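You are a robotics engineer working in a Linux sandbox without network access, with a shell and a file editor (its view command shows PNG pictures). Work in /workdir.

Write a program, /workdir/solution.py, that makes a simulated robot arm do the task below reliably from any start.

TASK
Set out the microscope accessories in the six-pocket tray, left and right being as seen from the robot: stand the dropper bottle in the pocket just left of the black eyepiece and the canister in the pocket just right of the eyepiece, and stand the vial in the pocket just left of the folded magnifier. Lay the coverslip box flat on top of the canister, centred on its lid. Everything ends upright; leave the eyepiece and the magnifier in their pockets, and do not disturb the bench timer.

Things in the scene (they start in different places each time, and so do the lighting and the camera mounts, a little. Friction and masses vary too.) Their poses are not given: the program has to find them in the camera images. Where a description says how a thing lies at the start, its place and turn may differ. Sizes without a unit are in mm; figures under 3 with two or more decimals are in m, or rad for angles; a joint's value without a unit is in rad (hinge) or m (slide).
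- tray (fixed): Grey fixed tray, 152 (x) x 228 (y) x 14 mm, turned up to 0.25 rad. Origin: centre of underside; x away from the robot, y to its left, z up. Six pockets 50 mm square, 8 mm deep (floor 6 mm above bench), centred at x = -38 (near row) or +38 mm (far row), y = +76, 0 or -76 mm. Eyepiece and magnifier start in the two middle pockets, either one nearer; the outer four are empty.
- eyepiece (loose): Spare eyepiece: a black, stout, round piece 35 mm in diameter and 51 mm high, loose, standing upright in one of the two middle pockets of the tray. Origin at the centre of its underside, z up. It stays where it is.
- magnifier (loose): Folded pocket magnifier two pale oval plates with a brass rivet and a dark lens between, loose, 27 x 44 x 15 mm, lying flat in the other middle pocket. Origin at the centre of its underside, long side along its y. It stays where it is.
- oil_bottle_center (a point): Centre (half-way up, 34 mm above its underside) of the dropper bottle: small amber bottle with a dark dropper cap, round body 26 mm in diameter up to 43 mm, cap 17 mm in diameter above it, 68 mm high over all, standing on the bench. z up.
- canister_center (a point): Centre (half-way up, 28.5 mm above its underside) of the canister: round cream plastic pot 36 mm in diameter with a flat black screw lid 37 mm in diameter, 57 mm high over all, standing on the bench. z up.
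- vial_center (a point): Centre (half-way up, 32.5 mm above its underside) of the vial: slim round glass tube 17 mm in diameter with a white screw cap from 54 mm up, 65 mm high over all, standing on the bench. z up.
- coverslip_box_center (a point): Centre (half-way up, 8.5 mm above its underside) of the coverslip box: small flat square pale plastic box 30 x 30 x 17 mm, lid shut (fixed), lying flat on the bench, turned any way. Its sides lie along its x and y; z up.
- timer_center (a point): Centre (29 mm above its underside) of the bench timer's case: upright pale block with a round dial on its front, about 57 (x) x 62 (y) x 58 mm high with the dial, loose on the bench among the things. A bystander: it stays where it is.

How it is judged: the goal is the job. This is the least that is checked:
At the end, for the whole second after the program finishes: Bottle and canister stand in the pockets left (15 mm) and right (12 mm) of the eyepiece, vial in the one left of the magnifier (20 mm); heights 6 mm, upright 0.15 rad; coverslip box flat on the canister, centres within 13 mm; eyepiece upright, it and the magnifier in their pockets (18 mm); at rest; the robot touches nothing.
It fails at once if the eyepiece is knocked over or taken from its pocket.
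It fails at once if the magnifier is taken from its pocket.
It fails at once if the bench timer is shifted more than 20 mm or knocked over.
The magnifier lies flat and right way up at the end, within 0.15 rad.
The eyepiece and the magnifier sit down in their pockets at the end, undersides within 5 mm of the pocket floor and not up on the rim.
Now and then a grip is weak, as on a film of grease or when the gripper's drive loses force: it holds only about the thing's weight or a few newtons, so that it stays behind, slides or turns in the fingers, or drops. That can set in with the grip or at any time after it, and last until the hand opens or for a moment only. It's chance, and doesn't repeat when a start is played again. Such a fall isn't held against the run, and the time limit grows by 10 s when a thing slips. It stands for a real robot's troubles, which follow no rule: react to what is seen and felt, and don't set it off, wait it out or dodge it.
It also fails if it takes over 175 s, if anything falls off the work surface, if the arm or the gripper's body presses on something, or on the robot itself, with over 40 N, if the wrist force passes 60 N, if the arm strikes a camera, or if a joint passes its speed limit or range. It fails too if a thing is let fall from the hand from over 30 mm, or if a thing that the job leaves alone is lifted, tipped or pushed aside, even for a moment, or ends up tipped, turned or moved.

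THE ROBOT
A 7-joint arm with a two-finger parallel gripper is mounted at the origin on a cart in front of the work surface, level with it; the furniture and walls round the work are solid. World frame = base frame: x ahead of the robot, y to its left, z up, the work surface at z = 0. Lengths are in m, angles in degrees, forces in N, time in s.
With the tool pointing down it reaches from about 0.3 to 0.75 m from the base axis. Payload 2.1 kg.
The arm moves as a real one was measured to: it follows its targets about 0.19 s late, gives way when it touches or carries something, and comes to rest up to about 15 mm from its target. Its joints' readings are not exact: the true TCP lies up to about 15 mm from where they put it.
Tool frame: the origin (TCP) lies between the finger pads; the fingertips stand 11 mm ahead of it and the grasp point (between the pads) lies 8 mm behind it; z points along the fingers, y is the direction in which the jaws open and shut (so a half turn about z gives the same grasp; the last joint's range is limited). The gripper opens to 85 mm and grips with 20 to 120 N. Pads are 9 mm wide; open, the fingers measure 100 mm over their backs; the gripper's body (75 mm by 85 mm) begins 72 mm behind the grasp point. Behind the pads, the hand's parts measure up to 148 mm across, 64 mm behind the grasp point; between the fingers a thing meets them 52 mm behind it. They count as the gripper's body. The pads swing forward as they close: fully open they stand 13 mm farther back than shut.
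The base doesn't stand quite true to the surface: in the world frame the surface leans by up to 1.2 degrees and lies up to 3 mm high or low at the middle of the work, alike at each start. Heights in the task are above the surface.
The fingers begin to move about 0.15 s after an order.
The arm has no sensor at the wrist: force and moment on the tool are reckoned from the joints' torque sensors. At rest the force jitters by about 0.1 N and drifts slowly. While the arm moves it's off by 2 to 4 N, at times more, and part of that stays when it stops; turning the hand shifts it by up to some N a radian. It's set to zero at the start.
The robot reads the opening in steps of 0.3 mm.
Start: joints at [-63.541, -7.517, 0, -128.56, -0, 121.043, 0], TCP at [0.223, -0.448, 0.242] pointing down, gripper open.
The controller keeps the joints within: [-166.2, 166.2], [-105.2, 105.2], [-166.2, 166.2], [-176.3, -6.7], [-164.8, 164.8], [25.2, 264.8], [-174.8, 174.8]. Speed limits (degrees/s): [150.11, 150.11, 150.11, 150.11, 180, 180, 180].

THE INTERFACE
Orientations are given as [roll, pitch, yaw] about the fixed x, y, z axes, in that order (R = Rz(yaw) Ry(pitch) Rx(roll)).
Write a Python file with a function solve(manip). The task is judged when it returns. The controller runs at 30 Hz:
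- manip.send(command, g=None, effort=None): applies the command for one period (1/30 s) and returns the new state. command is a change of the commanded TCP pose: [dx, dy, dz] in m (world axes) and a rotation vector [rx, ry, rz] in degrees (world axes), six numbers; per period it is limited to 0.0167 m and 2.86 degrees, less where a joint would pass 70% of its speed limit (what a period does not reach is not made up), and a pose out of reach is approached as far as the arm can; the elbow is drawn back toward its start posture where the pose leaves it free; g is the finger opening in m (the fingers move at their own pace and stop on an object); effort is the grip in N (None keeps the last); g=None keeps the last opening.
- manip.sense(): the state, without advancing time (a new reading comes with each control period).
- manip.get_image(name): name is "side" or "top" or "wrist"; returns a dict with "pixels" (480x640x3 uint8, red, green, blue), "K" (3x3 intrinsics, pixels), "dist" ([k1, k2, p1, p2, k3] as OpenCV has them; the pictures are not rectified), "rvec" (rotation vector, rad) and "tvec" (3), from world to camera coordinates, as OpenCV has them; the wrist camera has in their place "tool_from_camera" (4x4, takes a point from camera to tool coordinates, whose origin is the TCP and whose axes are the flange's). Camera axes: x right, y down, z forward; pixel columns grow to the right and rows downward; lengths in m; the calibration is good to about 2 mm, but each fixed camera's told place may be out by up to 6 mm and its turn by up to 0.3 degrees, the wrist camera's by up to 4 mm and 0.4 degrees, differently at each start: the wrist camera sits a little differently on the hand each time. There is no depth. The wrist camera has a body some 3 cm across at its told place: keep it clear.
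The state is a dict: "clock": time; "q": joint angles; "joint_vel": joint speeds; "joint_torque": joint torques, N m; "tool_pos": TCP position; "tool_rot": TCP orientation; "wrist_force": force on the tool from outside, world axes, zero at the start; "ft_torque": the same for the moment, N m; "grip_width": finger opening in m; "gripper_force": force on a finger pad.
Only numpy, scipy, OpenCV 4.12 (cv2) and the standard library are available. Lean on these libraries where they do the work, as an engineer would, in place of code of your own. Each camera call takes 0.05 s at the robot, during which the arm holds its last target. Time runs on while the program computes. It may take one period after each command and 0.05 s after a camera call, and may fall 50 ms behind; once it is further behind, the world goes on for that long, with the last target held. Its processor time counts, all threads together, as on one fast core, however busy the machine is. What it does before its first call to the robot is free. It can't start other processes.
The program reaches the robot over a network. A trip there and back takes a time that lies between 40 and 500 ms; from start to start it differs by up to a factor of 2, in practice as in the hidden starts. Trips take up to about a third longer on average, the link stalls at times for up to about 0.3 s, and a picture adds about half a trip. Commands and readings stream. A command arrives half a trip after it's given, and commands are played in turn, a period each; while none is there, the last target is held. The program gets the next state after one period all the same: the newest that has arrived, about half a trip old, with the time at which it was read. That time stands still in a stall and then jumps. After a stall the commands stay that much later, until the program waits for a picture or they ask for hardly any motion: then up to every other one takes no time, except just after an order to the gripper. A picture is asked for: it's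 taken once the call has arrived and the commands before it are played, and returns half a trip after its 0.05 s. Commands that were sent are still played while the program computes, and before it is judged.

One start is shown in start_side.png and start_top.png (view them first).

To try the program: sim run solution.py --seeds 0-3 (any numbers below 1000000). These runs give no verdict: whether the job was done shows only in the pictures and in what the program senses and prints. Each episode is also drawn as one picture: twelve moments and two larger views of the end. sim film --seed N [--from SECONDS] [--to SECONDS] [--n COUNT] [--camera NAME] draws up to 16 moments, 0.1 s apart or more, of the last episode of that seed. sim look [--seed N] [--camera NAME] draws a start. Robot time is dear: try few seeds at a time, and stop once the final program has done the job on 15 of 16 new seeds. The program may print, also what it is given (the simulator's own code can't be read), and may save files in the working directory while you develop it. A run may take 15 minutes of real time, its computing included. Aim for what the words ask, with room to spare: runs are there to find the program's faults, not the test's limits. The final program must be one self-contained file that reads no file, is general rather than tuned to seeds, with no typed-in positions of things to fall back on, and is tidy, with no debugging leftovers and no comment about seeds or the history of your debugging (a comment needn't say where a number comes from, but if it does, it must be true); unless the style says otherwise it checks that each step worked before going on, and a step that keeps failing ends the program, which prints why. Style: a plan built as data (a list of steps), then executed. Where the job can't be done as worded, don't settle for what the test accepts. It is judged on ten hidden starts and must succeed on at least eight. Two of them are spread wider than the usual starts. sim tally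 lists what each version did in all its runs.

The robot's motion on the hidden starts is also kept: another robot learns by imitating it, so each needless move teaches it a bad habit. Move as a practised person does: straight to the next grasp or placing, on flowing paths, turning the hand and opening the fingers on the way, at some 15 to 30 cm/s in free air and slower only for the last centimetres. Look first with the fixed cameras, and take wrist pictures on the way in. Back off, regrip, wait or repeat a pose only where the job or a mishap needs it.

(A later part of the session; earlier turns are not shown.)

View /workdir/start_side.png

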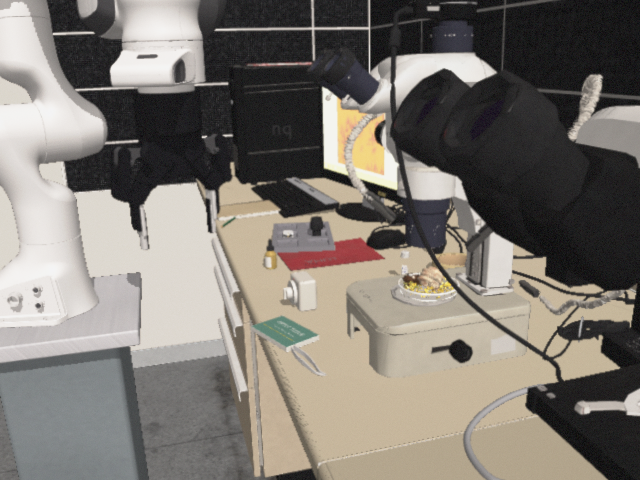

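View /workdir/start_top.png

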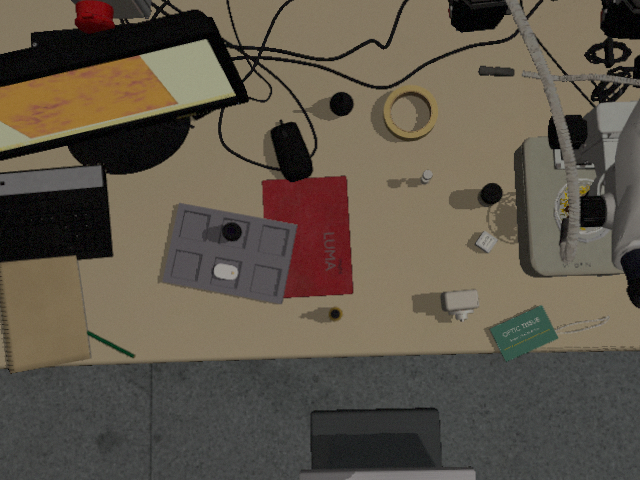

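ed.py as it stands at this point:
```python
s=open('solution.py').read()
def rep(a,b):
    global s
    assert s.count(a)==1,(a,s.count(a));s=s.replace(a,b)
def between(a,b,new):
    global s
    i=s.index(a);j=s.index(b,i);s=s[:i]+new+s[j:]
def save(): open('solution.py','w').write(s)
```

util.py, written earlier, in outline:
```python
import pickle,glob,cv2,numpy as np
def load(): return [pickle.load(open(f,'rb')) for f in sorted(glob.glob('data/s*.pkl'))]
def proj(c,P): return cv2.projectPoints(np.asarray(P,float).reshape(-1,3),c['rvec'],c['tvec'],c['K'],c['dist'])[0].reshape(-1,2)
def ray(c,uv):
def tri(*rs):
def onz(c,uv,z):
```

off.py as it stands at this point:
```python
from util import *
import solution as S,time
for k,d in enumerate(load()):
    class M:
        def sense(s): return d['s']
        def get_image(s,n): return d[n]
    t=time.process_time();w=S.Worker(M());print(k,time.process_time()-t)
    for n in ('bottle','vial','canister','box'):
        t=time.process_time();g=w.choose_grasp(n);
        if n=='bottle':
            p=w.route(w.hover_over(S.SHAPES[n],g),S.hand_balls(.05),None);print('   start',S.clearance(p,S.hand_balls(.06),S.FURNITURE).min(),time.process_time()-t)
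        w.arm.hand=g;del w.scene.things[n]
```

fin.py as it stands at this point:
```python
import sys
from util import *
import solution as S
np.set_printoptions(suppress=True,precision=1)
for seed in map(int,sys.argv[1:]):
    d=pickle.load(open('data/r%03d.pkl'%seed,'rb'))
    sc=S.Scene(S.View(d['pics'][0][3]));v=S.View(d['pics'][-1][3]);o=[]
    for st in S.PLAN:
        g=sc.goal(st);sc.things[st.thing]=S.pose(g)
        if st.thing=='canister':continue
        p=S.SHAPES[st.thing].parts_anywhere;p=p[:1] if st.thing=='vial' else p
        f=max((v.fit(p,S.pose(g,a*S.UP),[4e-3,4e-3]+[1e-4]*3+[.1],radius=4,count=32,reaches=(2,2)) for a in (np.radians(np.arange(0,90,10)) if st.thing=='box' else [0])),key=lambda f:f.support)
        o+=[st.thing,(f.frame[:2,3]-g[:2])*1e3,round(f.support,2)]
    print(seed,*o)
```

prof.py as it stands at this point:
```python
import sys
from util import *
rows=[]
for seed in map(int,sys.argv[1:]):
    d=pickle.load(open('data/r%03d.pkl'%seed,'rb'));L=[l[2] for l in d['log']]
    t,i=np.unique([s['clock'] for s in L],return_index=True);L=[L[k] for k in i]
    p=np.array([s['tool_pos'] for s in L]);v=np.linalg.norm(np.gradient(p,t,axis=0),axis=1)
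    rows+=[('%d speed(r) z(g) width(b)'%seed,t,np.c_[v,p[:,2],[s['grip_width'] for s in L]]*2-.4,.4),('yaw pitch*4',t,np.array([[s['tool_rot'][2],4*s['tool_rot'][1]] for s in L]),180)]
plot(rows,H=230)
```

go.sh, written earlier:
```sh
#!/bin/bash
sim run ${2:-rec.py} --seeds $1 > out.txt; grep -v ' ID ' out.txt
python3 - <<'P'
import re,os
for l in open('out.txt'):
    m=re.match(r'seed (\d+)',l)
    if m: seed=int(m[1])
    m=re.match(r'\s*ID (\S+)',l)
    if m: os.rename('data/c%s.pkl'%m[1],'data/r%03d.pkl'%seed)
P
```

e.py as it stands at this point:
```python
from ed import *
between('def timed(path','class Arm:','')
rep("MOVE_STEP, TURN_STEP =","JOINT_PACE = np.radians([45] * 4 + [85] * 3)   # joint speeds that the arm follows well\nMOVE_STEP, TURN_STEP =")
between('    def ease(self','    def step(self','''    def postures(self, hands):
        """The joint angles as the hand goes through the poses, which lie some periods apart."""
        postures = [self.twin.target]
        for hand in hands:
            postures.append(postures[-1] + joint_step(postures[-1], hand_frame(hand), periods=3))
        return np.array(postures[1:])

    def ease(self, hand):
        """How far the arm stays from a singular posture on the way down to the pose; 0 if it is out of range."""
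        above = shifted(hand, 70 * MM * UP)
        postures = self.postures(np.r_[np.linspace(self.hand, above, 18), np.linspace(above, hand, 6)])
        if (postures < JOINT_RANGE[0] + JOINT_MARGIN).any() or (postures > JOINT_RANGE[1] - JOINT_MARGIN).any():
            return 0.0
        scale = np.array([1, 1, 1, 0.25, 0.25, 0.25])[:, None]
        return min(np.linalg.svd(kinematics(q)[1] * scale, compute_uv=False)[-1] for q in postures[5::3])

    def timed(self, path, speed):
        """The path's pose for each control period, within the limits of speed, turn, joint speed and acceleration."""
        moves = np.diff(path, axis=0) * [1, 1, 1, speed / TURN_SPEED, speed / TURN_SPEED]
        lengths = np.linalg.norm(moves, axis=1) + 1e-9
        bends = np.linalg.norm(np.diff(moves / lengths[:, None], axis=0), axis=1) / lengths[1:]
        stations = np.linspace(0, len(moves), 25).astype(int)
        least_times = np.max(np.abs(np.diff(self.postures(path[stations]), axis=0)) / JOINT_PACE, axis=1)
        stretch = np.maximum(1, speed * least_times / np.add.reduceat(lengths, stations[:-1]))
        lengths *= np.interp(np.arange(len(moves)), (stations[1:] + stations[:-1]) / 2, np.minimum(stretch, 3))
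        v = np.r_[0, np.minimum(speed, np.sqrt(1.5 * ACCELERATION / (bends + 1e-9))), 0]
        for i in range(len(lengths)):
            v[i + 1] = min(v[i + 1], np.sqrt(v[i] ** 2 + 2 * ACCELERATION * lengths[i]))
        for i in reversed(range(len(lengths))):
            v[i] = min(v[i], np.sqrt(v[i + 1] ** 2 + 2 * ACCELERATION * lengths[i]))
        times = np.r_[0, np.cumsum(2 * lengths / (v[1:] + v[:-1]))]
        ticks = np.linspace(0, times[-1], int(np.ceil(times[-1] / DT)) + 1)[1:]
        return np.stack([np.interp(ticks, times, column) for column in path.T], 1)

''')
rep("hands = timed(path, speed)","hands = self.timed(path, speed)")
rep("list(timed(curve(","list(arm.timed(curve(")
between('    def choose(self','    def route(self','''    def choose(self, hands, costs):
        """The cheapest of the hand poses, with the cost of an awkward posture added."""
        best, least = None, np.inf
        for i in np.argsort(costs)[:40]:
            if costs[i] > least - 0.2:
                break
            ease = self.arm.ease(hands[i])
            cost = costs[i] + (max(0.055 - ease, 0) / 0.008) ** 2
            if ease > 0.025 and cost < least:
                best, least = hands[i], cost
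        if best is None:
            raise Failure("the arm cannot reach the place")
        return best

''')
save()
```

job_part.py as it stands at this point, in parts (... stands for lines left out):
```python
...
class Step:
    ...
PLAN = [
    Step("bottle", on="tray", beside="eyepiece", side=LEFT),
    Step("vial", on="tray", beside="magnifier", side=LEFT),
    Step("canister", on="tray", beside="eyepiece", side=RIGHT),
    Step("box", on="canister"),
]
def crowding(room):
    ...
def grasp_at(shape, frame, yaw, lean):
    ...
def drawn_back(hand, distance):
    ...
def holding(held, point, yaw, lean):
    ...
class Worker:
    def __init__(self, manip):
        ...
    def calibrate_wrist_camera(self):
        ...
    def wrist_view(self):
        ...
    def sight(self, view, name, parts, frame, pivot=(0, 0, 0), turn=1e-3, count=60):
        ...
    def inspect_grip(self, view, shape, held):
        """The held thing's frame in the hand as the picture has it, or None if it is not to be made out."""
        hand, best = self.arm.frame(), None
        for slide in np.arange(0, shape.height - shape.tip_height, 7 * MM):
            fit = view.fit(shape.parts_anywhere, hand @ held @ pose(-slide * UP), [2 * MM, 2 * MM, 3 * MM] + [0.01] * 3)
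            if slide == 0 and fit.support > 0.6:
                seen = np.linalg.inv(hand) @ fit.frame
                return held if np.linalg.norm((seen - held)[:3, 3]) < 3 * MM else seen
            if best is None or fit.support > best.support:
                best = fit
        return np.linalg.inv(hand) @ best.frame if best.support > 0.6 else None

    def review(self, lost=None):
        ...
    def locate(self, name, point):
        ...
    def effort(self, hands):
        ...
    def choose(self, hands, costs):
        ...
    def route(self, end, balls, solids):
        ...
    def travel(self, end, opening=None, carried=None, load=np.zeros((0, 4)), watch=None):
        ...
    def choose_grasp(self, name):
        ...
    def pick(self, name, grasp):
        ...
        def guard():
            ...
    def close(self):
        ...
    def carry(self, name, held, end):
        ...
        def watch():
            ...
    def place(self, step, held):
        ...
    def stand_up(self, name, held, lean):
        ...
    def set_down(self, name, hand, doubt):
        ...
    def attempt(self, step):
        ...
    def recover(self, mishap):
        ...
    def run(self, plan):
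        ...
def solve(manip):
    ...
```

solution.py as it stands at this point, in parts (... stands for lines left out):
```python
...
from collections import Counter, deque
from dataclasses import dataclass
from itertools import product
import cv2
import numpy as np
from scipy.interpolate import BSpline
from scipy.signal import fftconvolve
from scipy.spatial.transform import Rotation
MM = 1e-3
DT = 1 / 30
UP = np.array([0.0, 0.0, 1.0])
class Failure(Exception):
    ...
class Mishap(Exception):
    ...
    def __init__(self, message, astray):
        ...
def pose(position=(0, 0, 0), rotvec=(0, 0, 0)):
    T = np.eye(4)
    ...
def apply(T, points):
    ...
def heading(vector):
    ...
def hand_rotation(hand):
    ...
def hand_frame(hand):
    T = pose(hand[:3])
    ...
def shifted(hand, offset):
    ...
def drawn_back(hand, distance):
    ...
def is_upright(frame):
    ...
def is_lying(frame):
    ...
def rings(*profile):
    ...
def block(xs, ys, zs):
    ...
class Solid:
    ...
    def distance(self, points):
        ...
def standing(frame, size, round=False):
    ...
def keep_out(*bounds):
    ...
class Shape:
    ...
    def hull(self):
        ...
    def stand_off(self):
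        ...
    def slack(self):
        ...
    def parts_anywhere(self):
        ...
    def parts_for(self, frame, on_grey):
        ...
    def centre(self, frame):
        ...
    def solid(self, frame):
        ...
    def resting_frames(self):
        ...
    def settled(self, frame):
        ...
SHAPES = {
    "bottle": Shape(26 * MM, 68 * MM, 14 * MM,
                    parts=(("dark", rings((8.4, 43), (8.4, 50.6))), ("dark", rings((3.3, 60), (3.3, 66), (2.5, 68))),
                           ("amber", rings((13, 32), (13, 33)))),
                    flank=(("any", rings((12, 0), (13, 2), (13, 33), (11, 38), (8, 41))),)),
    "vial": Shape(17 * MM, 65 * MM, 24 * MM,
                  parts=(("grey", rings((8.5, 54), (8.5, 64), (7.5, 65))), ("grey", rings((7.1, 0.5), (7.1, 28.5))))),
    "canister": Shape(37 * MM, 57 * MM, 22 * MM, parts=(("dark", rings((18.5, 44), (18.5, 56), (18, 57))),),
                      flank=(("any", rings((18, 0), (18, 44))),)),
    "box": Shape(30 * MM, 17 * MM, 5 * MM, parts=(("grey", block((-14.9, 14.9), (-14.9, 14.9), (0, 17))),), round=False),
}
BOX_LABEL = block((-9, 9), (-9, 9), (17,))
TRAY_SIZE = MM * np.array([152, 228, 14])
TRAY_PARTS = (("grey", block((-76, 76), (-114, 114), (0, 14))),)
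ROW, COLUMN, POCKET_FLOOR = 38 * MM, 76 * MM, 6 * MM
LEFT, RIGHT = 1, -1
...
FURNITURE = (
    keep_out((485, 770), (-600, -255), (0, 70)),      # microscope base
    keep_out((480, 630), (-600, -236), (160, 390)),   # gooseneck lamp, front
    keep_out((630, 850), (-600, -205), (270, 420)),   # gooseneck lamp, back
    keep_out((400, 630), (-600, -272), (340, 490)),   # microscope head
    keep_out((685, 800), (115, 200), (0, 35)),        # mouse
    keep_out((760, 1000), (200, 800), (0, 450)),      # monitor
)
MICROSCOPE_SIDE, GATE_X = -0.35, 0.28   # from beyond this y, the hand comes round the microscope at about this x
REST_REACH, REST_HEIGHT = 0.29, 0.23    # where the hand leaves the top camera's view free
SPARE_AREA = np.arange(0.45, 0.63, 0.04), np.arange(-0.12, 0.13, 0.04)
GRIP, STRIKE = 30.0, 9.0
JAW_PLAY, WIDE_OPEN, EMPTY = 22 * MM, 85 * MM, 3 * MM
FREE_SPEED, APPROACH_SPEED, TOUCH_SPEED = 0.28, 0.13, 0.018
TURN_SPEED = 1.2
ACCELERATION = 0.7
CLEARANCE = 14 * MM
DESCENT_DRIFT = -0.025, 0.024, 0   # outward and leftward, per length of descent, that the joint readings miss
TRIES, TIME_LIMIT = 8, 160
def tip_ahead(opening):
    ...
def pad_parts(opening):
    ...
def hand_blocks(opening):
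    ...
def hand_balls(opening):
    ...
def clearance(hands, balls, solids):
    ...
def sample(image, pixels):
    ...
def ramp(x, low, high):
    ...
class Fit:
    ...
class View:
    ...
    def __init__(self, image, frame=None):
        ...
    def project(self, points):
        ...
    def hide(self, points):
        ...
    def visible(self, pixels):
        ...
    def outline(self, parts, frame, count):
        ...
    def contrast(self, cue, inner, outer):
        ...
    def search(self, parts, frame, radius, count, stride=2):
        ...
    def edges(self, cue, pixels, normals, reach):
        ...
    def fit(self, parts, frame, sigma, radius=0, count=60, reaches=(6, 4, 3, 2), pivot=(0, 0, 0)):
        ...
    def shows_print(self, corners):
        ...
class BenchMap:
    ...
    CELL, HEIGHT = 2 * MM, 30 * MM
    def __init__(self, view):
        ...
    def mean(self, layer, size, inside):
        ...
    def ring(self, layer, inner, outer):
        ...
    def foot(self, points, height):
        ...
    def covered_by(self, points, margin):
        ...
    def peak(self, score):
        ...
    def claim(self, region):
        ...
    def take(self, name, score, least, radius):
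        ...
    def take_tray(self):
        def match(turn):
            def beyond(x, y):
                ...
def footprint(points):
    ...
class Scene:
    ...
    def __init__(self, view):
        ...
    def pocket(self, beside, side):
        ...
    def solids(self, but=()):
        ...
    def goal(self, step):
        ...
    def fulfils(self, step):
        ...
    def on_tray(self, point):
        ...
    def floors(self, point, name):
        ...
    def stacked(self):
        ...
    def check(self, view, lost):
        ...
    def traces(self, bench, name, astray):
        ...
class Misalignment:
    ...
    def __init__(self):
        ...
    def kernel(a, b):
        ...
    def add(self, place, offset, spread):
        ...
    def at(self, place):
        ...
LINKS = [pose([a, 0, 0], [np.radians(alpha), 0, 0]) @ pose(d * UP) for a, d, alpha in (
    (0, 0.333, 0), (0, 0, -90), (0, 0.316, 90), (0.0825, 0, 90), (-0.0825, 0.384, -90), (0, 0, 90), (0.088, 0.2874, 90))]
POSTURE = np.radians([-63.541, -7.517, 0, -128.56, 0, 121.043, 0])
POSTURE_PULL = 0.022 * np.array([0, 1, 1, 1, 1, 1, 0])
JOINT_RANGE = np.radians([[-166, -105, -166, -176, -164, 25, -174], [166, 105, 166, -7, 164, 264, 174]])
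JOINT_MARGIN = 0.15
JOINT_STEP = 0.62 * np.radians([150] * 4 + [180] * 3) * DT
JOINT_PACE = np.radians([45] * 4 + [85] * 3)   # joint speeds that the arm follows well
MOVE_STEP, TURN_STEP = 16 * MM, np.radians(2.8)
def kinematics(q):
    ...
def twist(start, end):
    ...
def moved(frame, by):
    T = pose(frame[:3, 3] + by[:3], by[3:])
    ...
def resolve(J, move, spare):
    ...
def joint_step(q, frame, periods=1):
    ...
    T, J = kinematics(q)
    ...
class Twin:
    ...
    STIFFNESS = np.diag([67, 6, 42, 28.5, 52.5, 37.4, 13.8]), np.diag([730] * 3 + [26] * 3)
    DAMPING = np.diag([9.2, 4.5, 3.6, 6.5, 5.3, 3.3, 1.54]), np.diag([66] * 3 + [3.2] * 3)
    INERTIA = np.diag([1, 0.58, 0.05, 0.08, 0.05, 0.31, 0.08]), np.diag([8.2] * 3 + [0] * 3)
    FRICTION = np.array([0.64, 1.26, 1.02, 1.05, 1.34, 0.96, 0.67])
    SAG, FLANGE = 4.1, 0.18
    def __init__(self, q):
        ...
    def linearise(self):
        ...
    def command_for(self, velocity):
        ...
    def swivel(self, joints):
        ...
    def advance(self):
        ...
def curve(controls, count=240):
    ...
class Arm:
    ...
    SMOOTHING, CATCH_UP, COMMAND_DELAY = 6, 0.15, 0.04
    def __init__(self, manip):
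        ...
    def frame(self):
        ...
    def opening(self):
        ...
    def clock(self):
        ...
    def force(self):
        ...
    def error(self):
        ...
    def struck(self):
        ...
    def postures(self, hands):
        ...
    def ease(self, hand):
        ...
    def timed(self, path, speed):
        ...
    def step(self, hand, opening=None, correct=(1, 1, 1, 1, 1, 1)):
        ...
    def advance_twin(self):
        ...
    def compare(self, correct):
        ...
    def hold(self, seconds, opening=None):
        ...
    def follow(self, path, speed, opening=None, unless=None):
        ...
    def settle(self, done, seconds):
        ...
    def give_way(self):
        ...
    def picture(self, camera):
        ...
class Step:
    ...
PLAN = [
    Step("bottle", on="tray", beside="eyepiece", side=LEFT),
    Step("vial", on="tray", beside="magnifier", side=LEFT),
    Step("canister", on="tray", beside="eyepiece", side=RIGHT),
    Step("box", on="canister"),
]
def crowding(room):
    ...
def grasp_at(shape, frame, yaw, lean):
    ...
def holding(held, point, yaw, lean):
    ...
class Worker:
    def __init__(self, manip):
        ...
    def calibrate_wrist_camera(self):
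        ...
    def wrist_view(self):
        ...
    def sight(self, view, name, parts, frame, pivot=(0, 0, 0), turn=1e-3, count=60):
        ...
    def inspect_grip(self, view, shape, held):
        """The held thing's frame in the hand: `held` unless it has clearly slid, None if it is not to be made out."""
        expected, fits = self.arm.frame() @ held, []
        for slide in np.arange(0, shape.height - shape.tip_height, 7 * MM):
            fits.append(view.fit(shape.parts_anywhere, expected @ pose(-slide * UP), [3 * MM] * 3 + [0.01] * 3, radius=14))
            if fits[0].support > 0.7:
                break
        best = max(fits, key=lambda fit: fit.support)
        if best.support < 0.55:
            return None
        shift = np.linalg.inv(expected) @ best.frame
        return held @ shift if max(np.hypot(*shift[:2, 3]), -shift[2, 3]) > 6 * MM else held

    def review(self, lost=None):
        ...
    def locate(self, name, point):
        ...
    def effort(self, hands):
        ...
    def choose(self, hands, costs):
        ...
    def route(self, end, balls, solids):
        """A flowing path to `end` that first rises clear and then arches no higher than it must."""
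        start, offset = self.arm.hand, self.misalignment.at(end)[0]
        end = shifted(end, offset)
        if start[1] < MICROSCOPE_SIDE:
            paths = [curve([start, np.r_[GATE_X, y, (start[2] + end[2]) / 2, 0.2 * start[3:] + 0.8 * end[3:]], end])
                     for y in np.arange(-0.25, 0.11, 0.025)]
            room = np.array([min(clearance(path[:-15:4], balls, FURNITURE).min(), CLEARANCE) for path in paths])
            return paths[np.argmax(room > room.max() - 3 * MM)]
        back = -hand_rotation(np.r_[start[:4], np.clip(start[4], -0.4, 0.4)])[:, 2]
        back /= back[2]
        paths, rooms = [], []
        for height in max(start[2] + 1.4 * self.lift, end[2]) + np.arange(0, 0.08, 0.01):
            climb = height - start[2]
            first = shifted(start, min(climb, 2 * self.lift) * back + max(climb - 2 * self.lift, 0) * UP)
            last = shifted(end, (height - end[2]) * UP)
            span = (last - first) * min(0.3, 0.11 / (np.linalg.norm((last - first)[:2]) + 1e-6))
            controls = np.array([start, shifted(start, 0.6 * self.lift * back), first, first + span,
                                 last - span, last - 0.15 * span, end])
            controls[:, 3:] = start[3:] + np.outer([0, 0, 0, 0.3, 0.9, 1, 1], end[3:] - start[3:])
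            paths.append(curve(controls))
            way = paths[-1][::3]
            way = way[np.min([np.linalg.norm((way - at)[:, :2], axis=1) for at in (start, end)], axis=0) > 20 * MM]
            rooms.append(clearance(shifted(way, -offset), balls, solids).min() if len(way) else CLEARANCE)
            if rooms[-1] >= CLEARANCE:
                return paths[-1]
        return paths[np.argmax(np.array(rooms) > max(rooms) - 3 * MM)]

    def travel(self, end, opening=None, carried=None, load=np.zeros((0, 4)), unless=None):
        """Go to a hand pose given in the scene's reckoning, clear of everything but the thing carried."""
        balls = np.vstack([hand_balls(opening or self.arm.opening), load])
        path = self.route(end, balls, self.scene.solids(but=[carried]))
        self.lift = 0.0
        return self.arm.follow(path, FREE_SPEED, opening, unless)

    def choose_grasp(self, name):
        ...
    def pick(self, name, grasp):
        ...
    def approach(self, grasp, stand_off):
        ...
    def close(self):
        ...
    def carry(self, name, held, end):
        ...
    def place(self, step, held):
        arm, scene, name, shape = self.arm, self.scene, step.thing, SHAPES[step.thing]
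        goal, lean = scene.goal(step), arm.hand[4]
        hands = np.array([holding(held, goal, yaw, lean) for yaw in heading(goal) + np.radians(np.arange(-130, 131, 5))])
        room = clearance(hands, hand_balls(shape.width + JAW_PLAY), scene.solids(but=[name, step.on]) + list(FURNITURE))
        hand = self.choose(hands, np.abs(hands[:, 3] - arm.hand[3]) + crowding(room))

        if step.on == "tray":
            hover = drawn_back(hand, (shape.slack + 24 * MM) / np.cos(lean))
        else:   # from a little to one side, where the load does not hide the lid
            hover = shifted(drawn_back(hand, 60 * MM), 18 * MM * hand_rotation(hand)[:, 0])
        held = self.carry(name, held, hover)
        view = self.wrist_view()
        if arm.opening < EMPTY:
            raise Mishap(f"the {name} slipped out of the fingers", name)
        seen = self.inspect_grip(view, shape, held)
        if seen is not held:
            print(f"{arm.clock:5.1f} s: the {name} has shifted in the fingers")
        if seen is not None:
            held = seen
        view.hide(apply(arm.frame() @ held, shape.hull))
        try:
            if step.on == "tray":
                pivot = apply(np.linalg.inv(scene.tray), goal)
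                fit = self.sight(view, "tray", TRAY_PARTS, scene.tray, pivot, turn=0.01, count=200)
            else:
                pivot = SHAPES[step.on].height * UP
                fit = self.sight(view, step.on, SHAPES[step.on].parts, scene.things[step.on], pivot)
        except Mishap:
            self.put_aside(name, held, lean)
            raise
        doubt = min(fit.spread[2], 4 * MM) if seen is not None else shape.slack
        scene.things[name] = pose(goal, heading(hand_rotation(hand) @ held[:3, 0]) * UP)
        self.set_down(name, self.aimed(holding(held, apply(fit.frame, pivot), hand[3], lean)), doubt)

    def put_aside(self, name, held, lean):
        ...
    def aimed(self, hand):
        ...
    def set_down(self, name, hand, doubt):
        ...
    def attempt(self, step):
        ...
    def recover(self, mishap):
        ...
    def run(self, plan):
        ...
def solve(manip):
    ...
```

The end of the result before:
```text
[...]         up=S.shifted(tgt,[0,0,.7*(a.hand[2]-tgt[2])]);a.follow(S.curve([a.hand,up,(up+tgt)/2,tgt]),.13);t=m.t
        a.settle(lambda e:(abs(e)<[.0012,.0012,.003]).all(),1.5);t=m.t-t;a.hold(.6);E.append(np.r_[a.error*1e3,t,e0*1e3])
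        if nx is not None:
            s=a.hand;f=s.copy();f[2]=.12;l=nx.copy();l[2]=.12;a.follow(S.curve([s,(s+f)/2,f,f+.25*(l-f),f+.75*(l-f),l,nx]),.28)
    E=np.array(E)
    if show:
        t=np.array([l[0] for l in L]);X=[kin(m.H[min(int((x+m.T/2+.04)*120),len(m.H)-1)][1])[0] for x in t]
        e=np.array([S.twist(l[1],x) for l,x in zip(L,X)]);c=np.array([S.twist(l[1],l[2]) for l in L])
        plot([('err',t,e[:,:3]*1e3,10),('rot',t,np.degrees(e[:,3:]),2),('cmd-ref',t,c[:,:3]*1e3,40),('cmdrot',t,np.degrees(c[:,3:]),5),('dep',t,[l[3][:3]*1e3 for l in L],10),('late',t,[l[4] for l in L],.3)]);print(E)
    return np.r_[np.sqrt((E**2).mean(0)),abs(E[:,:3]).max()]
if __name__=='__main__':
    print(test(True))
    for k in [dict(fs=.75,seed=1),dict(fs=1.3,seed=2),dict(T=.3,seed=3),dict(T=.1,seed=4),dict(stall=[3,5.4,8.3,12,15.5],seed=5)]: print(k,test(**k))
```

```bash
cd /workdir && cat > e.py <<'E'
from ed import *
rep('''    def postures(self, hands):
        """The joint angles as the hand goes through the poses, which lie some periods apart."""''','''    def postures(self, hands, periods):
        """The joint angles as the hand goes through the poses, which lie that many periods apart."""''')
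rep("hand_frame(hand), periods=3))","hand_frame(hand), periods))")
rep("np.linspace(above, hand, 6)])","np.linspace(above, hand, 6)], 3)")
rep("self.postures(path[stations])","self.postures(path[stations], 0)")
save()
E
python3 e.py; cat > off.py <<'E'
from util import *
import solution as S,time,sys,types,io,contextlib
from scipy.spatial.transform import Rotation as Rot
def dry(d,mod=None):
    class M:
        w=.085;t=0;a=None;log=[]
        def sense(s):
            if s.a is None: return d['s']
            T,q=s.a.history[-9]
            return dict(clock=s.t,q=np.degrees(q),tool_pos=T[:3,3],tool_rot=Rot.from_matrix(T[:3,:3]).as_euler('xyz',degrees=True),grip_width=s.w,wrist_force=np.zeros(3))
        def get_image(s,n): return d[n]
        def send(s,c,g=None,e=None):
            s.t+=1/30
            if g is not None: s.w=max(g,s.min)
            s.log.append((s.a.twin.frame,s.a.twin.speed.copy(),s.a.wanted,s.a.hand.copy(),s.w,s.name));return s.sense()
    m=M();w=S.Worker(m);m.a=w.arm
    if mod: mod(w.scene)
    V=types.SimpleNamespace(hide=lambda p:0)
    w.wrist_view=lambda:(w.arm.hold(.7),V)[1];w.sight=lambda v,n,p,f,*a,**k:S.Fit(f,1,np.ones(3)*1e-3);w.inspect_grip=lambda v,s,h:h
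    def sd(name,hand,doubt):
        w.arm.follow(S.curve([w.arm.hand,hand]),.13);w.arm.hold(.8,S.SHAPES[name].width+S.JAW_PLAY);w.lift=max(S.SHAPES[name].height-S.SHAPES[name].tip_height,.025)
    w.set_down=sd;out=''
    for st in S.PLAN:
        n=m.name=st.thing;m.min=S.SHAPES[n].width;i=len(m.log);so=w.scene.solids(but=[n,'tray',st.on,'canister' if n=='box' else '']+[s.thing for s in S.PLAN[:S.PLAN.index(st)][-1:]])
        t=time.process_time();g,l=w.choose_grasp(n);t=time.process_time()-t
        h=w.pick(n,g);w.place(st,h);L=m.log[i:]
        c=[min(S.clearance(x[3],S.hand_balls(x[4]),q)[0] for x in L[::2]) for q in (so,S.FURNITURE)]
        out+=' | %4.0f %3.0f>%4.0f c%3.0f f%3.0f %.2f'%(*np.degrees(g[3:]),np.degrees(w.arm.hand[3]),c[0]*1e3,c[1]*1e3,t)
    v=np.degrees(np.abs([x[1] for x in m.log]).max(0));e=max(np.linalg.norm(x[0][:3,3]-x[2][:3,3]) for x in m.log)
    return out+' | v %.0f %.0f e %.0f T %.1f'%(v[:4].max(),v[4:].max(),e*1e3,m.t)
if __name__=='__main__':
    for k,d in enumerate(load()): print('%2d'%k,dry(d))
E
python3 off.py
```

```text
 0  |  -85  -7> -83 c 32 f 16 0.04 |    1   0>   2 c 30 f 78 0.04 |   49   7>  48 c 31 f 14 0.04 |   83  21>  83 c 36 f-20 0.02 | v 44 72 e 2 T 36.0
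 1  |   -8   0>  -6 c 17 f 15 0.04 |    1   0>   2 c 17 f100 0.04 |   42   7>  40 c 16 f 13 0.04 |  -36   0> -35 c 17 f 87 0.02 | v 44 56 e 2 T 33.4
 2  |   -8   0>  -4 c 14 f 20 0.05 |  -83 -21> -84 c 14 f 18 0.04 |  -88 -21> -86 c 30 f 26 0.04 |  -40   0> -41 c 31 f 72 0.02 | v 45 85 e 2 T 35.1
 3  |   -8   0>  -8 c 15 f 12 0.04 |   -0   0>   0 c 15 f114 0.04 |   28   0>  29 c 18 f 21 0.04 |   31   0>  29 c 19 f 65 0.02 | v 44 47 e 1 T 32.7
 4  |  -59   0> -60 c 15 f 16 0.04 |   -3   0>  -5 c 29 f 89 0.05 |   32   0>  33 c 28 f 16 0.04 |   29   0>  28 c 28 f 26 0.02 | v 42 68 e 2 T 33.1
 5  |    1   0>   3 c 14 f 14 0.04 |   -2   0>  -1 c 15 f 67 0.04 |   37   0>  35 c 17 f 19 0.04 |   36  21>  35 c 27 f  6 0.02 | v 39 49 e 2 T 33.1
 6  |   -6   0> -12 c 14 f 16 0.04 |  -86 -28> -61 c 15 f 18 0.17 |   -8   0> -18 c 13 f 15 0.04 |   34   7>  32 c 14 f 23 0.02 | v 45 67 e 2 T 37.7
 7  |   -7   0>   1 c 14 f 15 0.05 |   -5   0>  -5 c 15 f 37 0.04 |   -0   0>   5 c 14 f 62 0.04 |   75   0>  75 c 14 f 41 0.03 | v 45 70 e 1 T 33.3
 8  |    0   0>  -0 c 14 f 19 0.05 |   -5   0>  -4 c 15 f 20 0.04 |   23   0>  25 c 15 f 18 0.04 |   48   0>  50 c 15 f110 0.02 | v 45 60 e 1 T 34.2
 9  |  -52   0> -54 c 12 f 15 0.04 |  -92  -7> -91 c 37 f 18 0.04 |   -5   0>  -5 c 13 f 70 0.05 |   52  14>  50 c 13 f 21 0.02 | v 44 80 e 2 T 32.5
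10  |    4   0>   5 c 15 f 18 0.04 |   -7   0>  -6 c 15 f 41 0.04 |   -0   0>   3 c 14 f 92 0.04 |   27   0>  28 c 14 f100 0.02 | v 44 57 e 1 T 30.8
11  |   -5   0>  -2 c 14 f 19 0.04 |   -9   0>  -7 c 15 f 60 0.04 |   41   0>  44 c 30 f 17 0.04 |   34   0>  34 c 36 f130 0.02 | v 45 49 e 1 T 35.3
12  |   -9   0>  -0 c 14 f 13 0.04 |   -8   0> -11 c 11 f109 0.04 |    1   0>   4 c 14 f 56 0.04 | -101 -14>-101 c 14 f 14 0.02 | v 45 47 e 2 T 34.7
13  |    3   0>   3 c 14 f 13 0.05 |   13   0>  12 c 15 f 21 0.04 |   38   0>  37 c 13 f 27 0.04 |   11 -14>  12 c 16 f 65 0.02 | v 45 44 e 1 T 33.0
14  |   -1   0>   0 c 15 f 13 0.05 |    3   0>   2 c 15 f 48 0.04 |   16   0>  26 c 14 f154 0.04 |   25   0>  26 c 14 f 95 0.02 | v 44 39 e 1 T 32.3
15  |    1   0>  -0 c 14 f 15 0.04 |   35  21> 110 c 15 f -3 0.04 |   22   0>  20 c 16 f 22 0.04 |   27   0>  25 c 18 f 30 0.02 | v 44 48 e 2 T 37.3
```

```bash
cd /workdir && cat > o2.py <<'E'
from off import *
import off
D=load()
for k in map(int,sys.argv[1:]):
    logs=[];r0=S.Arm.step
    def st(self,h,*a,**kw): logs.append((np.array(h),self.opening));return r0(self,h,*a,**kw)
    S.Arm.step=st;print(dry(D[k]));S.Arm.step=r0
    for i,(h,w) in enumerate(logs):
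        b=S.hand_balls(w);c=h[:3]+b[:,:3]@S.hand_rotation(h).T
        d=np.array([f.distance(c)-b[:,3] for f in S.FURNITURE])
        if d.min()<.008 and i%4==0: f,j=np.unravel_index(d.argmin(),d.shape);print(i,np.round(h[:3]*1e3),np.round(np.degrees(h[3:])),'furn',f,'ball',b[j]*1e3,round(d.min()*1e3))
E
python3 o2.py 0 5 15
```

```text
 |  -85  -7> -83 c 32 f 16 0.04 |    1   0>   2 c 30 f 78 0.04 |   49   7>  48 c 31 f 14 0.04 |   83  21>  83 c 36 f-20 0.02 | v 44 72 e 2 T 36.0
880 [ 685. -187.   74.] [83. 21.] furn 2 ball [ -66.   -6. -160.   22.] 5
948 [ 685. -207.   71.] [83. 21.] furn 2 ball [ -66.   -6. -160.   22.] 4
952 [ 684. -200.  105.] [83. 21.] furn 2 ball [ -66.   -6. -160.   22.] -20
956 [ 681. -181.  125.] [83. 21.] furn 2 ball [ -66.   -6. -160.   22.] -1
 |    1   0>   3 c 14 f 14 0.04 |   -2   0>  -1 c 15 f 67 0.04 |   37   0>  35 c 17 f 19 0.07 |   36  21>  35 c 27 f  6 0.02 | v 39 49 e 2 T 33.1
868 [ 607. -194.   55.] [36. 21.] furn 2 ball [   0.    0. -215.   50.] 7
872 [ 609. -192.   90.] [36. 21.] furn 2 ball [  48.   48. -205.   38.] 5
 |    1   0>  -0 c 14 f 15 0.04 |   35  21> 110 c 15 f -3 0.04 |   22   0>  20 c 16 f 22 0.04 |   27   0>  25 c 18 f 30 0.02 | v 44 48 e 2 T 37.3
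464 [648.  85. 144.] [73. 21.] furn 5 ball [  48.   48. -205.   38.] -3
468 [644. 118. 144.] [77. 21.] furn 5 ball [  48.   48. -205.   38.] 6
```

```bash
cd /workdir && cat > e.py <<'E'
from ed import *
between('''        paths, rooms = [], []
''','    def travel(self','''        paths, costs = [], []
        for extra, slant in product(np.arange(0, 0.08, 0.01), (1, 0)):
            height = max(start[2] + 1.4 * self.lift, end[2]) + extra
            clear = shifted(start, min(height - start[2], 2 * self.lift) * back)
            last = shifted(end, (height - end[2]) * UP)
            across = (last - clear)[:3] * [1, 1, 0]
            rise = height - clear[2]
            first = shifted(clear, rise * UP + slant * across * min(0.4, rise / (np.linalg.norm(across) + 1e-6)))
            span = (last - first) * min(0.3, 0.11 / (np.linalg.norm((last - first)[:2]) + 1e-6))
            controls = np.array([start, shifted(start, 0.6 * self.lift * back), first, first + span,
                                 last - span, last - 0.15 * span, end])
            controls[:, 3:] = start[3:] + np.outer([0, 0, 0, 0.3, 0.9, 1, 1], end[3:] - start[3:])
            paths.append(curve(controls))
            way = paths[-1][::3]
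            way = way[np.min([np.linalg.norm((way - at)[:, :2], axis=1) for at in (start, end)], axis=0) > 20 * MM]
            rooms = [clearance(shifted(way, -offset), balls, solids), clearance(paths[-1][::3], balls, FURNITURE)]
            costs.append(sum(crowding(room.min(initial=CLEARANCE)) for room in rooms) + 10 * extra)
            if min(costs) <= 10 * extra:
                break
        return paths[np.argmin(costs)]

''')
save()
E
python3 e.py; python3 off.py;python3 o2.py 0 5 15
```

```text
 0  |  -85  -7> -83 c 32 f 16 0.04 |    1   0>   2 c 30 f 78 0.04 |   49   7>  48 c 31 f 14 0.04 |   83  21>  83 c 36 f  5 0.02 | v 44 72 e 2 T 35.7
 1  |   -8   0>  -6 c 17 f 15 0.04 |    1   0>   2 c 17 f100 0.04 |   42   7>  40 c 16 f 13 0.06 |  -36   0> -35 c 17 f 87 0.02 | v 44 56 e 2 T 33.1
 2  |   -8   0>  -4 c 14 f 20 0.04 |  -83 -21> -84 c 14 f 18 0.04 |  -88 -21> -86 c 30 f 26 0.04 |  -40   0> -41 c 31 f 72 0.02 | v 45 85 e 2 T 34.9
 3  |   -8   0>  -8 c 15 f 12 0.04 |   -0   0>   0 c 15 f114 0.04 |   28   0>  29 c 18 f 21 0.04 |   31   0>  29 c 19 f 65 0.02 | v 44 47 e 1 T 32.6
 4  |  -59   0> -60 c 15 f 16 0.04 |   -3   0>  -5 c 29 f 89 0.07 |   32   0>  33 c 28 f 16 0.07 |   29   0>  28 c 28 f 26 0.05 | v 42 68 e 2 T 32.7
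 5  |    1   0>   3 c 14 f 14 0.04 |   -2   0>  -1 c 15 f 67 0.06 |   37   0>  35 c 17 f 19 0.07 |   36  21>  35 c 27 f 12 0.03 | v 39 49 e 2 T 32.9
 6  |   -6   0> -12 c 14 f 16 0.07 |  -86 -28> -61 c 15 f 18 0.27 |   -8   0> -18 c 13 f 15 0.07 |   34   7>  32 c 14 f 24 0.03 | v 45 67 e 2 T 37.5
 7  |   -7   0>   1 c 14 f 15 0.07 |   -5   0>  -5 c 15 f 37 0.06 |   -0   0>   5 c 14 f 62 0.07 |   75   0>  75 c 14 f 41 0.05 | v 45 70 e 1 T 33.1
 8  |    0   0>  -0 c 14 f 19 0.06 |   -5   0>  -4 c 15 f 20 0.07 |   23   0>  25 c 15 f 18 0.07 |   48   0>  50 c 15 f110 0.03 | v 45 60 e 1 T 34.0
 9  |  -52   0> -54 c 12 f 15 0.07 |  -92  -7> -91 c 37 f 18 0.05 |   -5   0>  -5 c 13 f 70 0.04 |   52  14>  50 c 13 f 22 0.02 | v 44 80 e 2 T 32.3
10  |    4   0>   5 c 15 f 18 0.04 |   -7   0>  -6 c 15 f 41 0.04 |   -0   0>   3 c 14 f 92 0.05 |   27   0>  28 c 14 f100 0.02 | v 44 57 e 1 T 30.6
11  |   -5   0>  -2 c 14 f 19 0.05 |   -9   0>  -7 c 15 f 60 0.07 |   41   0>  44 c 30 f 17 0.06 |   34   0>  34 c 36 f130 0.03 | v 45 49 e 1 T 35.2
12  |   -9   0>  -0 c 14 f 13 0.11 |   -8   0> -11 c 11 f109 0.06 |    1   0>   4 c 14 f 56 0.07 | -101 -14>-101 c 14 f 17 0.03 | v 45 47 e 2 T 34.5
13  |    3   0>   3 c 14 f 13 0.07 |   13   0>  12 c 15 f 21 0.04 |   38   0>  37 c 13 f 27 0.04 |   11 -14>  12 c 16 f 65 0.02 | v 45 44 e 1 T 32.8
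14  |   -1   0>   0 c 15 f 13 0.06 |    3   0>   2 c 15 f 48 0.07 |   16   0>  26 c 14 f154 0.07 |   25   0>  26 c 14 f 95 0.03 | v 44 39 e 1 T 32.1
15  |    1   0>  -0 c 14 f 15 0.04 |   35  21> 110 c 15 f -3 0.04 |   22   0>  20 c 16 f 22 0.04 |   27   0>  25 c 18 f 30 0.02 | v 44 48 e 2 T 37.3
 |  -85  -7> -83 c 32 f 16 0.05 |    1   0>   2 c 30 f 78 0.09 |   49   7>  48 c 31 f 14 0.08 |   83  21>  83 c 36 f  5 0.02 | v 44 72 e 2 T 35.7
876 [ 684. -184.   77.] [83. 21.] furn 2 ball [ -66.   -6. -160.   22.] 5
 |    1   0>   3 c 14 f 14 0.04 |   -2   0>  -1 c 15 f 67 0.04 |   37   0>  35 c 17 f 19 0.07 |   36  21>  35 c 27 f 12 0.02 | v 39 49 e 2 T 32.9
 |    1   0>  -0 c 14 f 15 0.07 |   35  21> 110 c 15 f -3 0.06 |   22   0>  20 c 16 f 22 0.04 |   27   0>  25 c 18 f 30 0.03 | v 44 48 e 2 T 37.3
464 [648.  85. 144.] [73. 21.] furn 5 ball [  48.   48. -205.   38.] -3
468 [644. 118. 144.] [77. 21.] furn 5 ball [  48.   48. -205.   38.] 6
```

```bash
cd /workdir && python3 - <<'E'
from util import *
c=load()[15]['top']
for uv,zs in (((220,87),(.05,.1,.15)),((0,132),(.05,.1,.15)),((195,8),(.3,.35,.4,.45))):
    print(uv,[np.round(onz(c,uv,z),3) for z in zs])
E
echo "{}" > which.txt; ./go.sh 15 ; ./go.sh 0;  python3 fin.py 15 0; python3 prof.py 15 0
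```

View /workdir/pics/a.png

```text
(220, 87) [array([0.845, 0.279, 0.05 ]), array([0.828, 0.27 , 0.1  ]), array([0.811, 0.262, 0.15 ])]
(0, 132) [array([0.763, 0.675, 0.05 ]), array([0.749, 0.651, 0.1  ]), array([0.735, 0.627, 0.15 ])]
(195, 8) [array([0.881, 0.273, 0.3  ]), array([0.858, 0.262, 0.35 ]), array([0.835, 0.252, 0.4  ]), array([0.812, 0.241, 0.45 ])]
seed 15: ran (48.51 s, 0.97 s of it while the program computed)
  peaks (forces smoothed over 0.04 s; joint_speed as a share of its limit): {'wrist_N': 9.15, 'joint_speed': 0.4}
  printed:
     11.3 s: placed the bottle
     23.4 s: placed the vial
     33.9 s: placed the canister
     44.2 s: placed the box
    Done: the top camera shows everything in its place.
seed 15 drawn, picture: /workdir/pics/film_41_15.png
1 run
seed 0: ran (43.86 s, 0.84 s of it while the program computed)
  peaks (forces smoothed over 0.04 s; joint_speed as a share of its limit): {'wrist_N': 5.85, 'joint_speed': 0.4}
  printed:
     10.6 s: placed the bottle
     20.2 s: placed the vial
     29.9 s: placed the canister
     39.4 s: placed the box
    Done: the top camera shows everything in its place.
seed 0 drawn, picture: /workdir/pics/film_42_0.png
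1 run
15 bottle [2.7 0.4] 0.9 vial [-0.8 -0.7] 0.59 box [ 1.6 -5.5] 0.97
0 bottle [-0.2 -1.8] 0.83 vial [-0.  -4.4] 0.59 box [ 2.1 -1.1] 1.0
```

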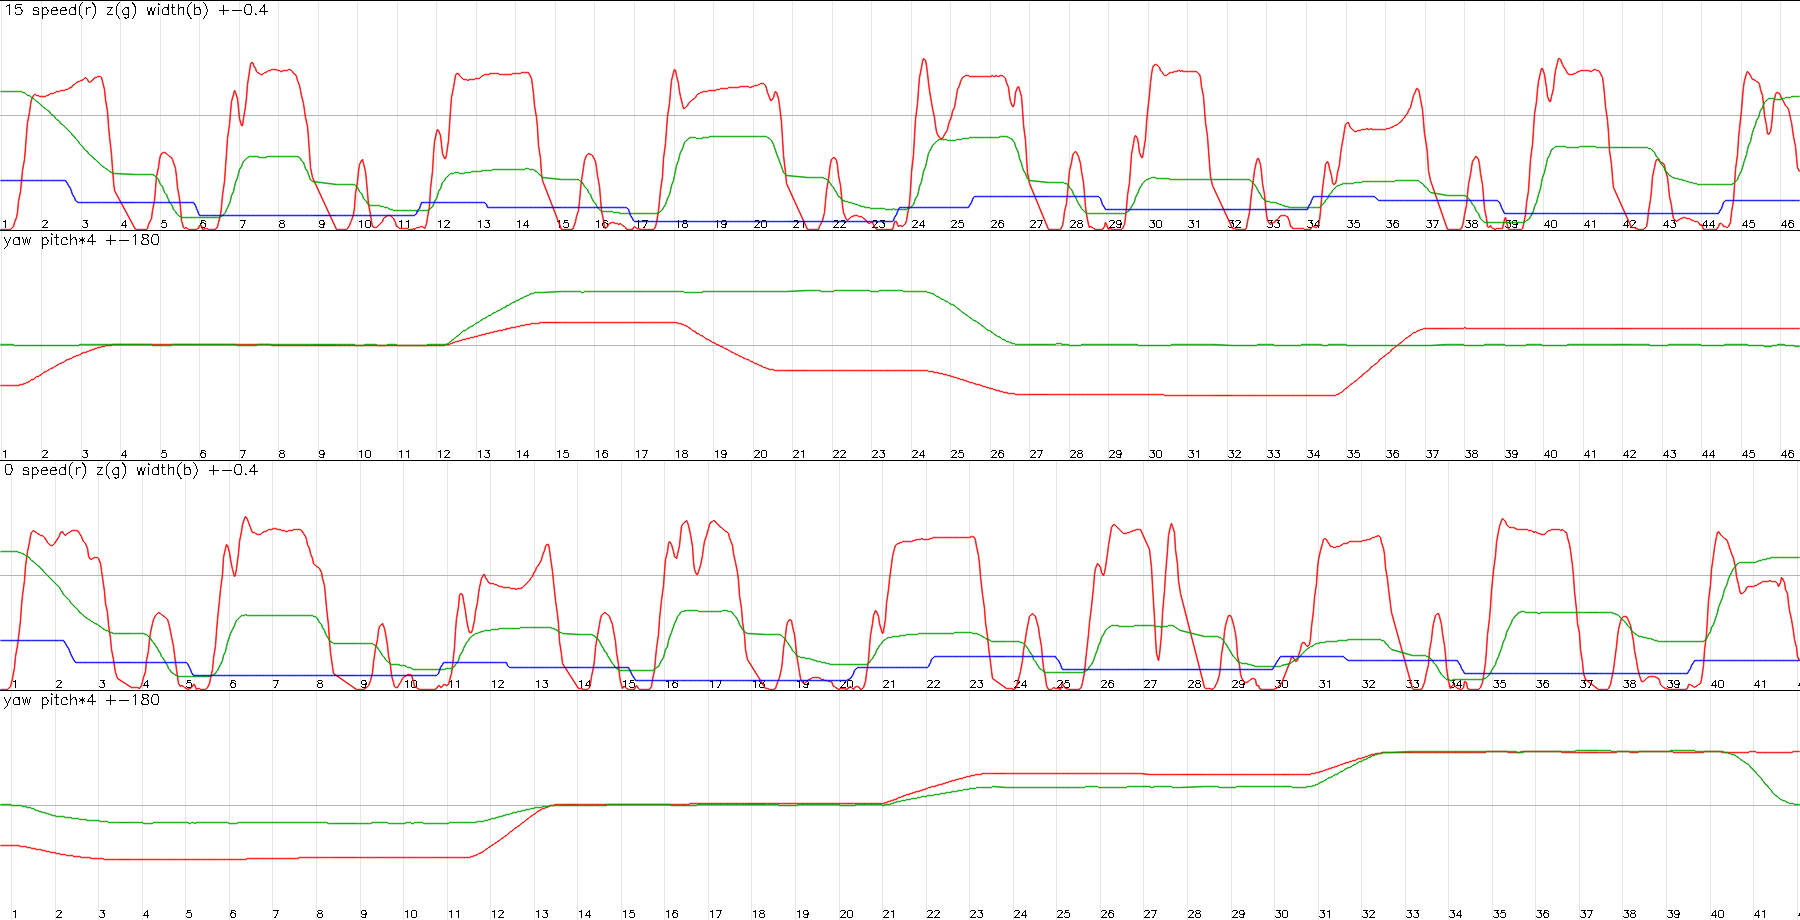

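```bash
cd /workdir && cat > can.py <<'E'
import sys
from util import *
import solution as S
np.set_printoptions(suppress=True,precision=1)
for seed in map(int,sys.argv[1:]):
  d=pickle.load(open('data/r%03d.pkl'%seed,'rb'));sc=S.Scene(S.View(d['pics'][0][3]))
  H=[i for i,(n,k,s,im) in enumerate(d['pics']) if n=='wrist' and s['gripper_force']>3]
  ic,ib=H[-2:];s=d['pics'][ib][2];fs=[f for f in d['fits'] if f[0]==ib];f=fs[-1]
  v=S.View(d['pics'][ib][3],f[1]);v.hidden=f[2];g=sc.goal(S.PLAN[2]);piv=S.apply(np.linalg.inv(sc.tray),g)
  t=v.fit(S.TRAY_PARTS,S.pose(f[5][:3,3]-g)@sc.tray,[8e-3,8e-3,3e-3,.006,.006,.01],radius=24,count=200,pivot=piv)
  c=v.fit(S.SHAPES['canister'].parts,f[5],[8e-3,8e-3,3e-3,1e-3,1e-3,1e-3])
  e=(c.frame[:3,3]-S.apply(t.frame,piv))*1e3;sc_=d['pics'][ic][2];yaw=np.radians(sc_['tool_rot'][2])
  fc=[f for f in d['fits'] if f[0]==ic];tgt=S.apply(fc[-1][5],piv)
  L=d['log'][d['pics'][ic][1]:];k=next(j for j,l in enumerate(L) if l[2]['grip_width']>.04);r=L[k-2][2]
  Hh=S.pose(sc_['tool_pos'],S.Rotation.from_euler('xyz',sc_['tool_rot'],degrees=True).as_rotvec());held=np.linalg.inv(Hh)@fc[0][4];seen=np.linalg.inv(Hh)@fc[0][5]
  Hr=S.pose(r['tool_pos'],S.Rotation.from_euler('xyz',r['tool_rot'],degrees=True).as_rotvec())
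  print(seed,'yaw %4.0f'%np.degrees(yaw),'err',e,'tool',np.array([[np.cos(yaw),np.sin(yaw)],[-np.sin(yaw),np.cos(yaw)]])@e[:2],'| arm says',((Hr@held)[:3,3]-tgt)*1e3,'inhand',(seen-held)[:3,3]*1e3,round(t.support,2))
E
python3 can.py 0 8 9 10 11 12 13 14 15
```

```text
0 yaw   48 err [-0.2 -0.2  2. ] tool [-0.3 -0. ] | arm says [-1.3  0.7 -0.4] inhand [-0.6 -0.1 -1.8] 0.99
8 yaw   30 err [2.3 1.8 0.6] tool [2.9 0.4] | arm says [-0.7  0.9 -0.7] inhand [ 1.5 -0.1 -0.5] 1.0
9 yaw   -5 err [ 1.7 -0.3 -3.6] tool [ 1.8 -0.1] | arm says [-0.4  1.1 -3. ] inhand [ 0.5 -0.  -3.2] 1.0
10 yaw    3 err [-0.2  0.   0.5] tool [-0.2  0. ] | arm says [-0.8  1.   1.5] inhand [-0.  -0.1  1.1] 0.95
11 yaw   43 err [ 0.2 -0.4 -1.6] tool [-0.1 -0.4] | arm says [-1.   0.6 -5.2] inhand [ 0.1 -0.  -3.9] 0.99
12 yaw    4 err [1.1 2.2 3.2] tool [1.2 2.1] | arm says [-0.6  1.  -3.2] inhand [ 0.5  0.  -2. ] 0.84
13 yaw   37 err [-1.5  0.6  0.9] tool [-0.9  1.4] | arm says [-0.6  1.9 -6.8] inhand [ 0.2 -0.1 -1.4] 0.93
14 yaw   21 err [ 1.2  0.4 -0.3] tool [ 1.3 -0.1] | arm says [ -0.3   1.3 -10.1] inhand [ 1.2 -0.  -6. ] 0.95
15 yaw  -80 err [-0.9 -4.  -0.5] tool [ 3.8 -1.6] | arm says [-0.7  0.5 -5.5] inhand [ 1.1 -0.1 -4.2] 1.0
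```

```bash
cd /workdir && cat > e.py <<'E'
from ed import *
rep('''        """The held thing's frame in the hand: `held` unless it has clearly slid, None if it is not to be made out."""''',
'''        """The held thing's frame in the hand as the picture has it, or None if it is not to be made out."""''')
rep('''        return held @ shift if max(np.hypot(*shift[:2, 3]), -shift[2, 3]) > 6 * MM else held
''','''        if shift[2, 3] > -6 * MM:   # a small change of height is within the picture's own error
            shift = pose(shift[:3, 3] * [1, 1, 0])
        return held @ shift
''')
rep("        if seen is not held:\n","        if seen is None or np.linalg.norm((seen - held)[:3, 3]) > 6 * MM:\n")
save()
E
python3 e.py; time sim look --seed 200 --camera top; ls -t pics | head -3
```

```text
picture: /workdir/pics/look_2.png
look_2.png
a.png
film_42_0.png

real	0m2.965s
user	0m0.021s
sys	0m0.026s
```

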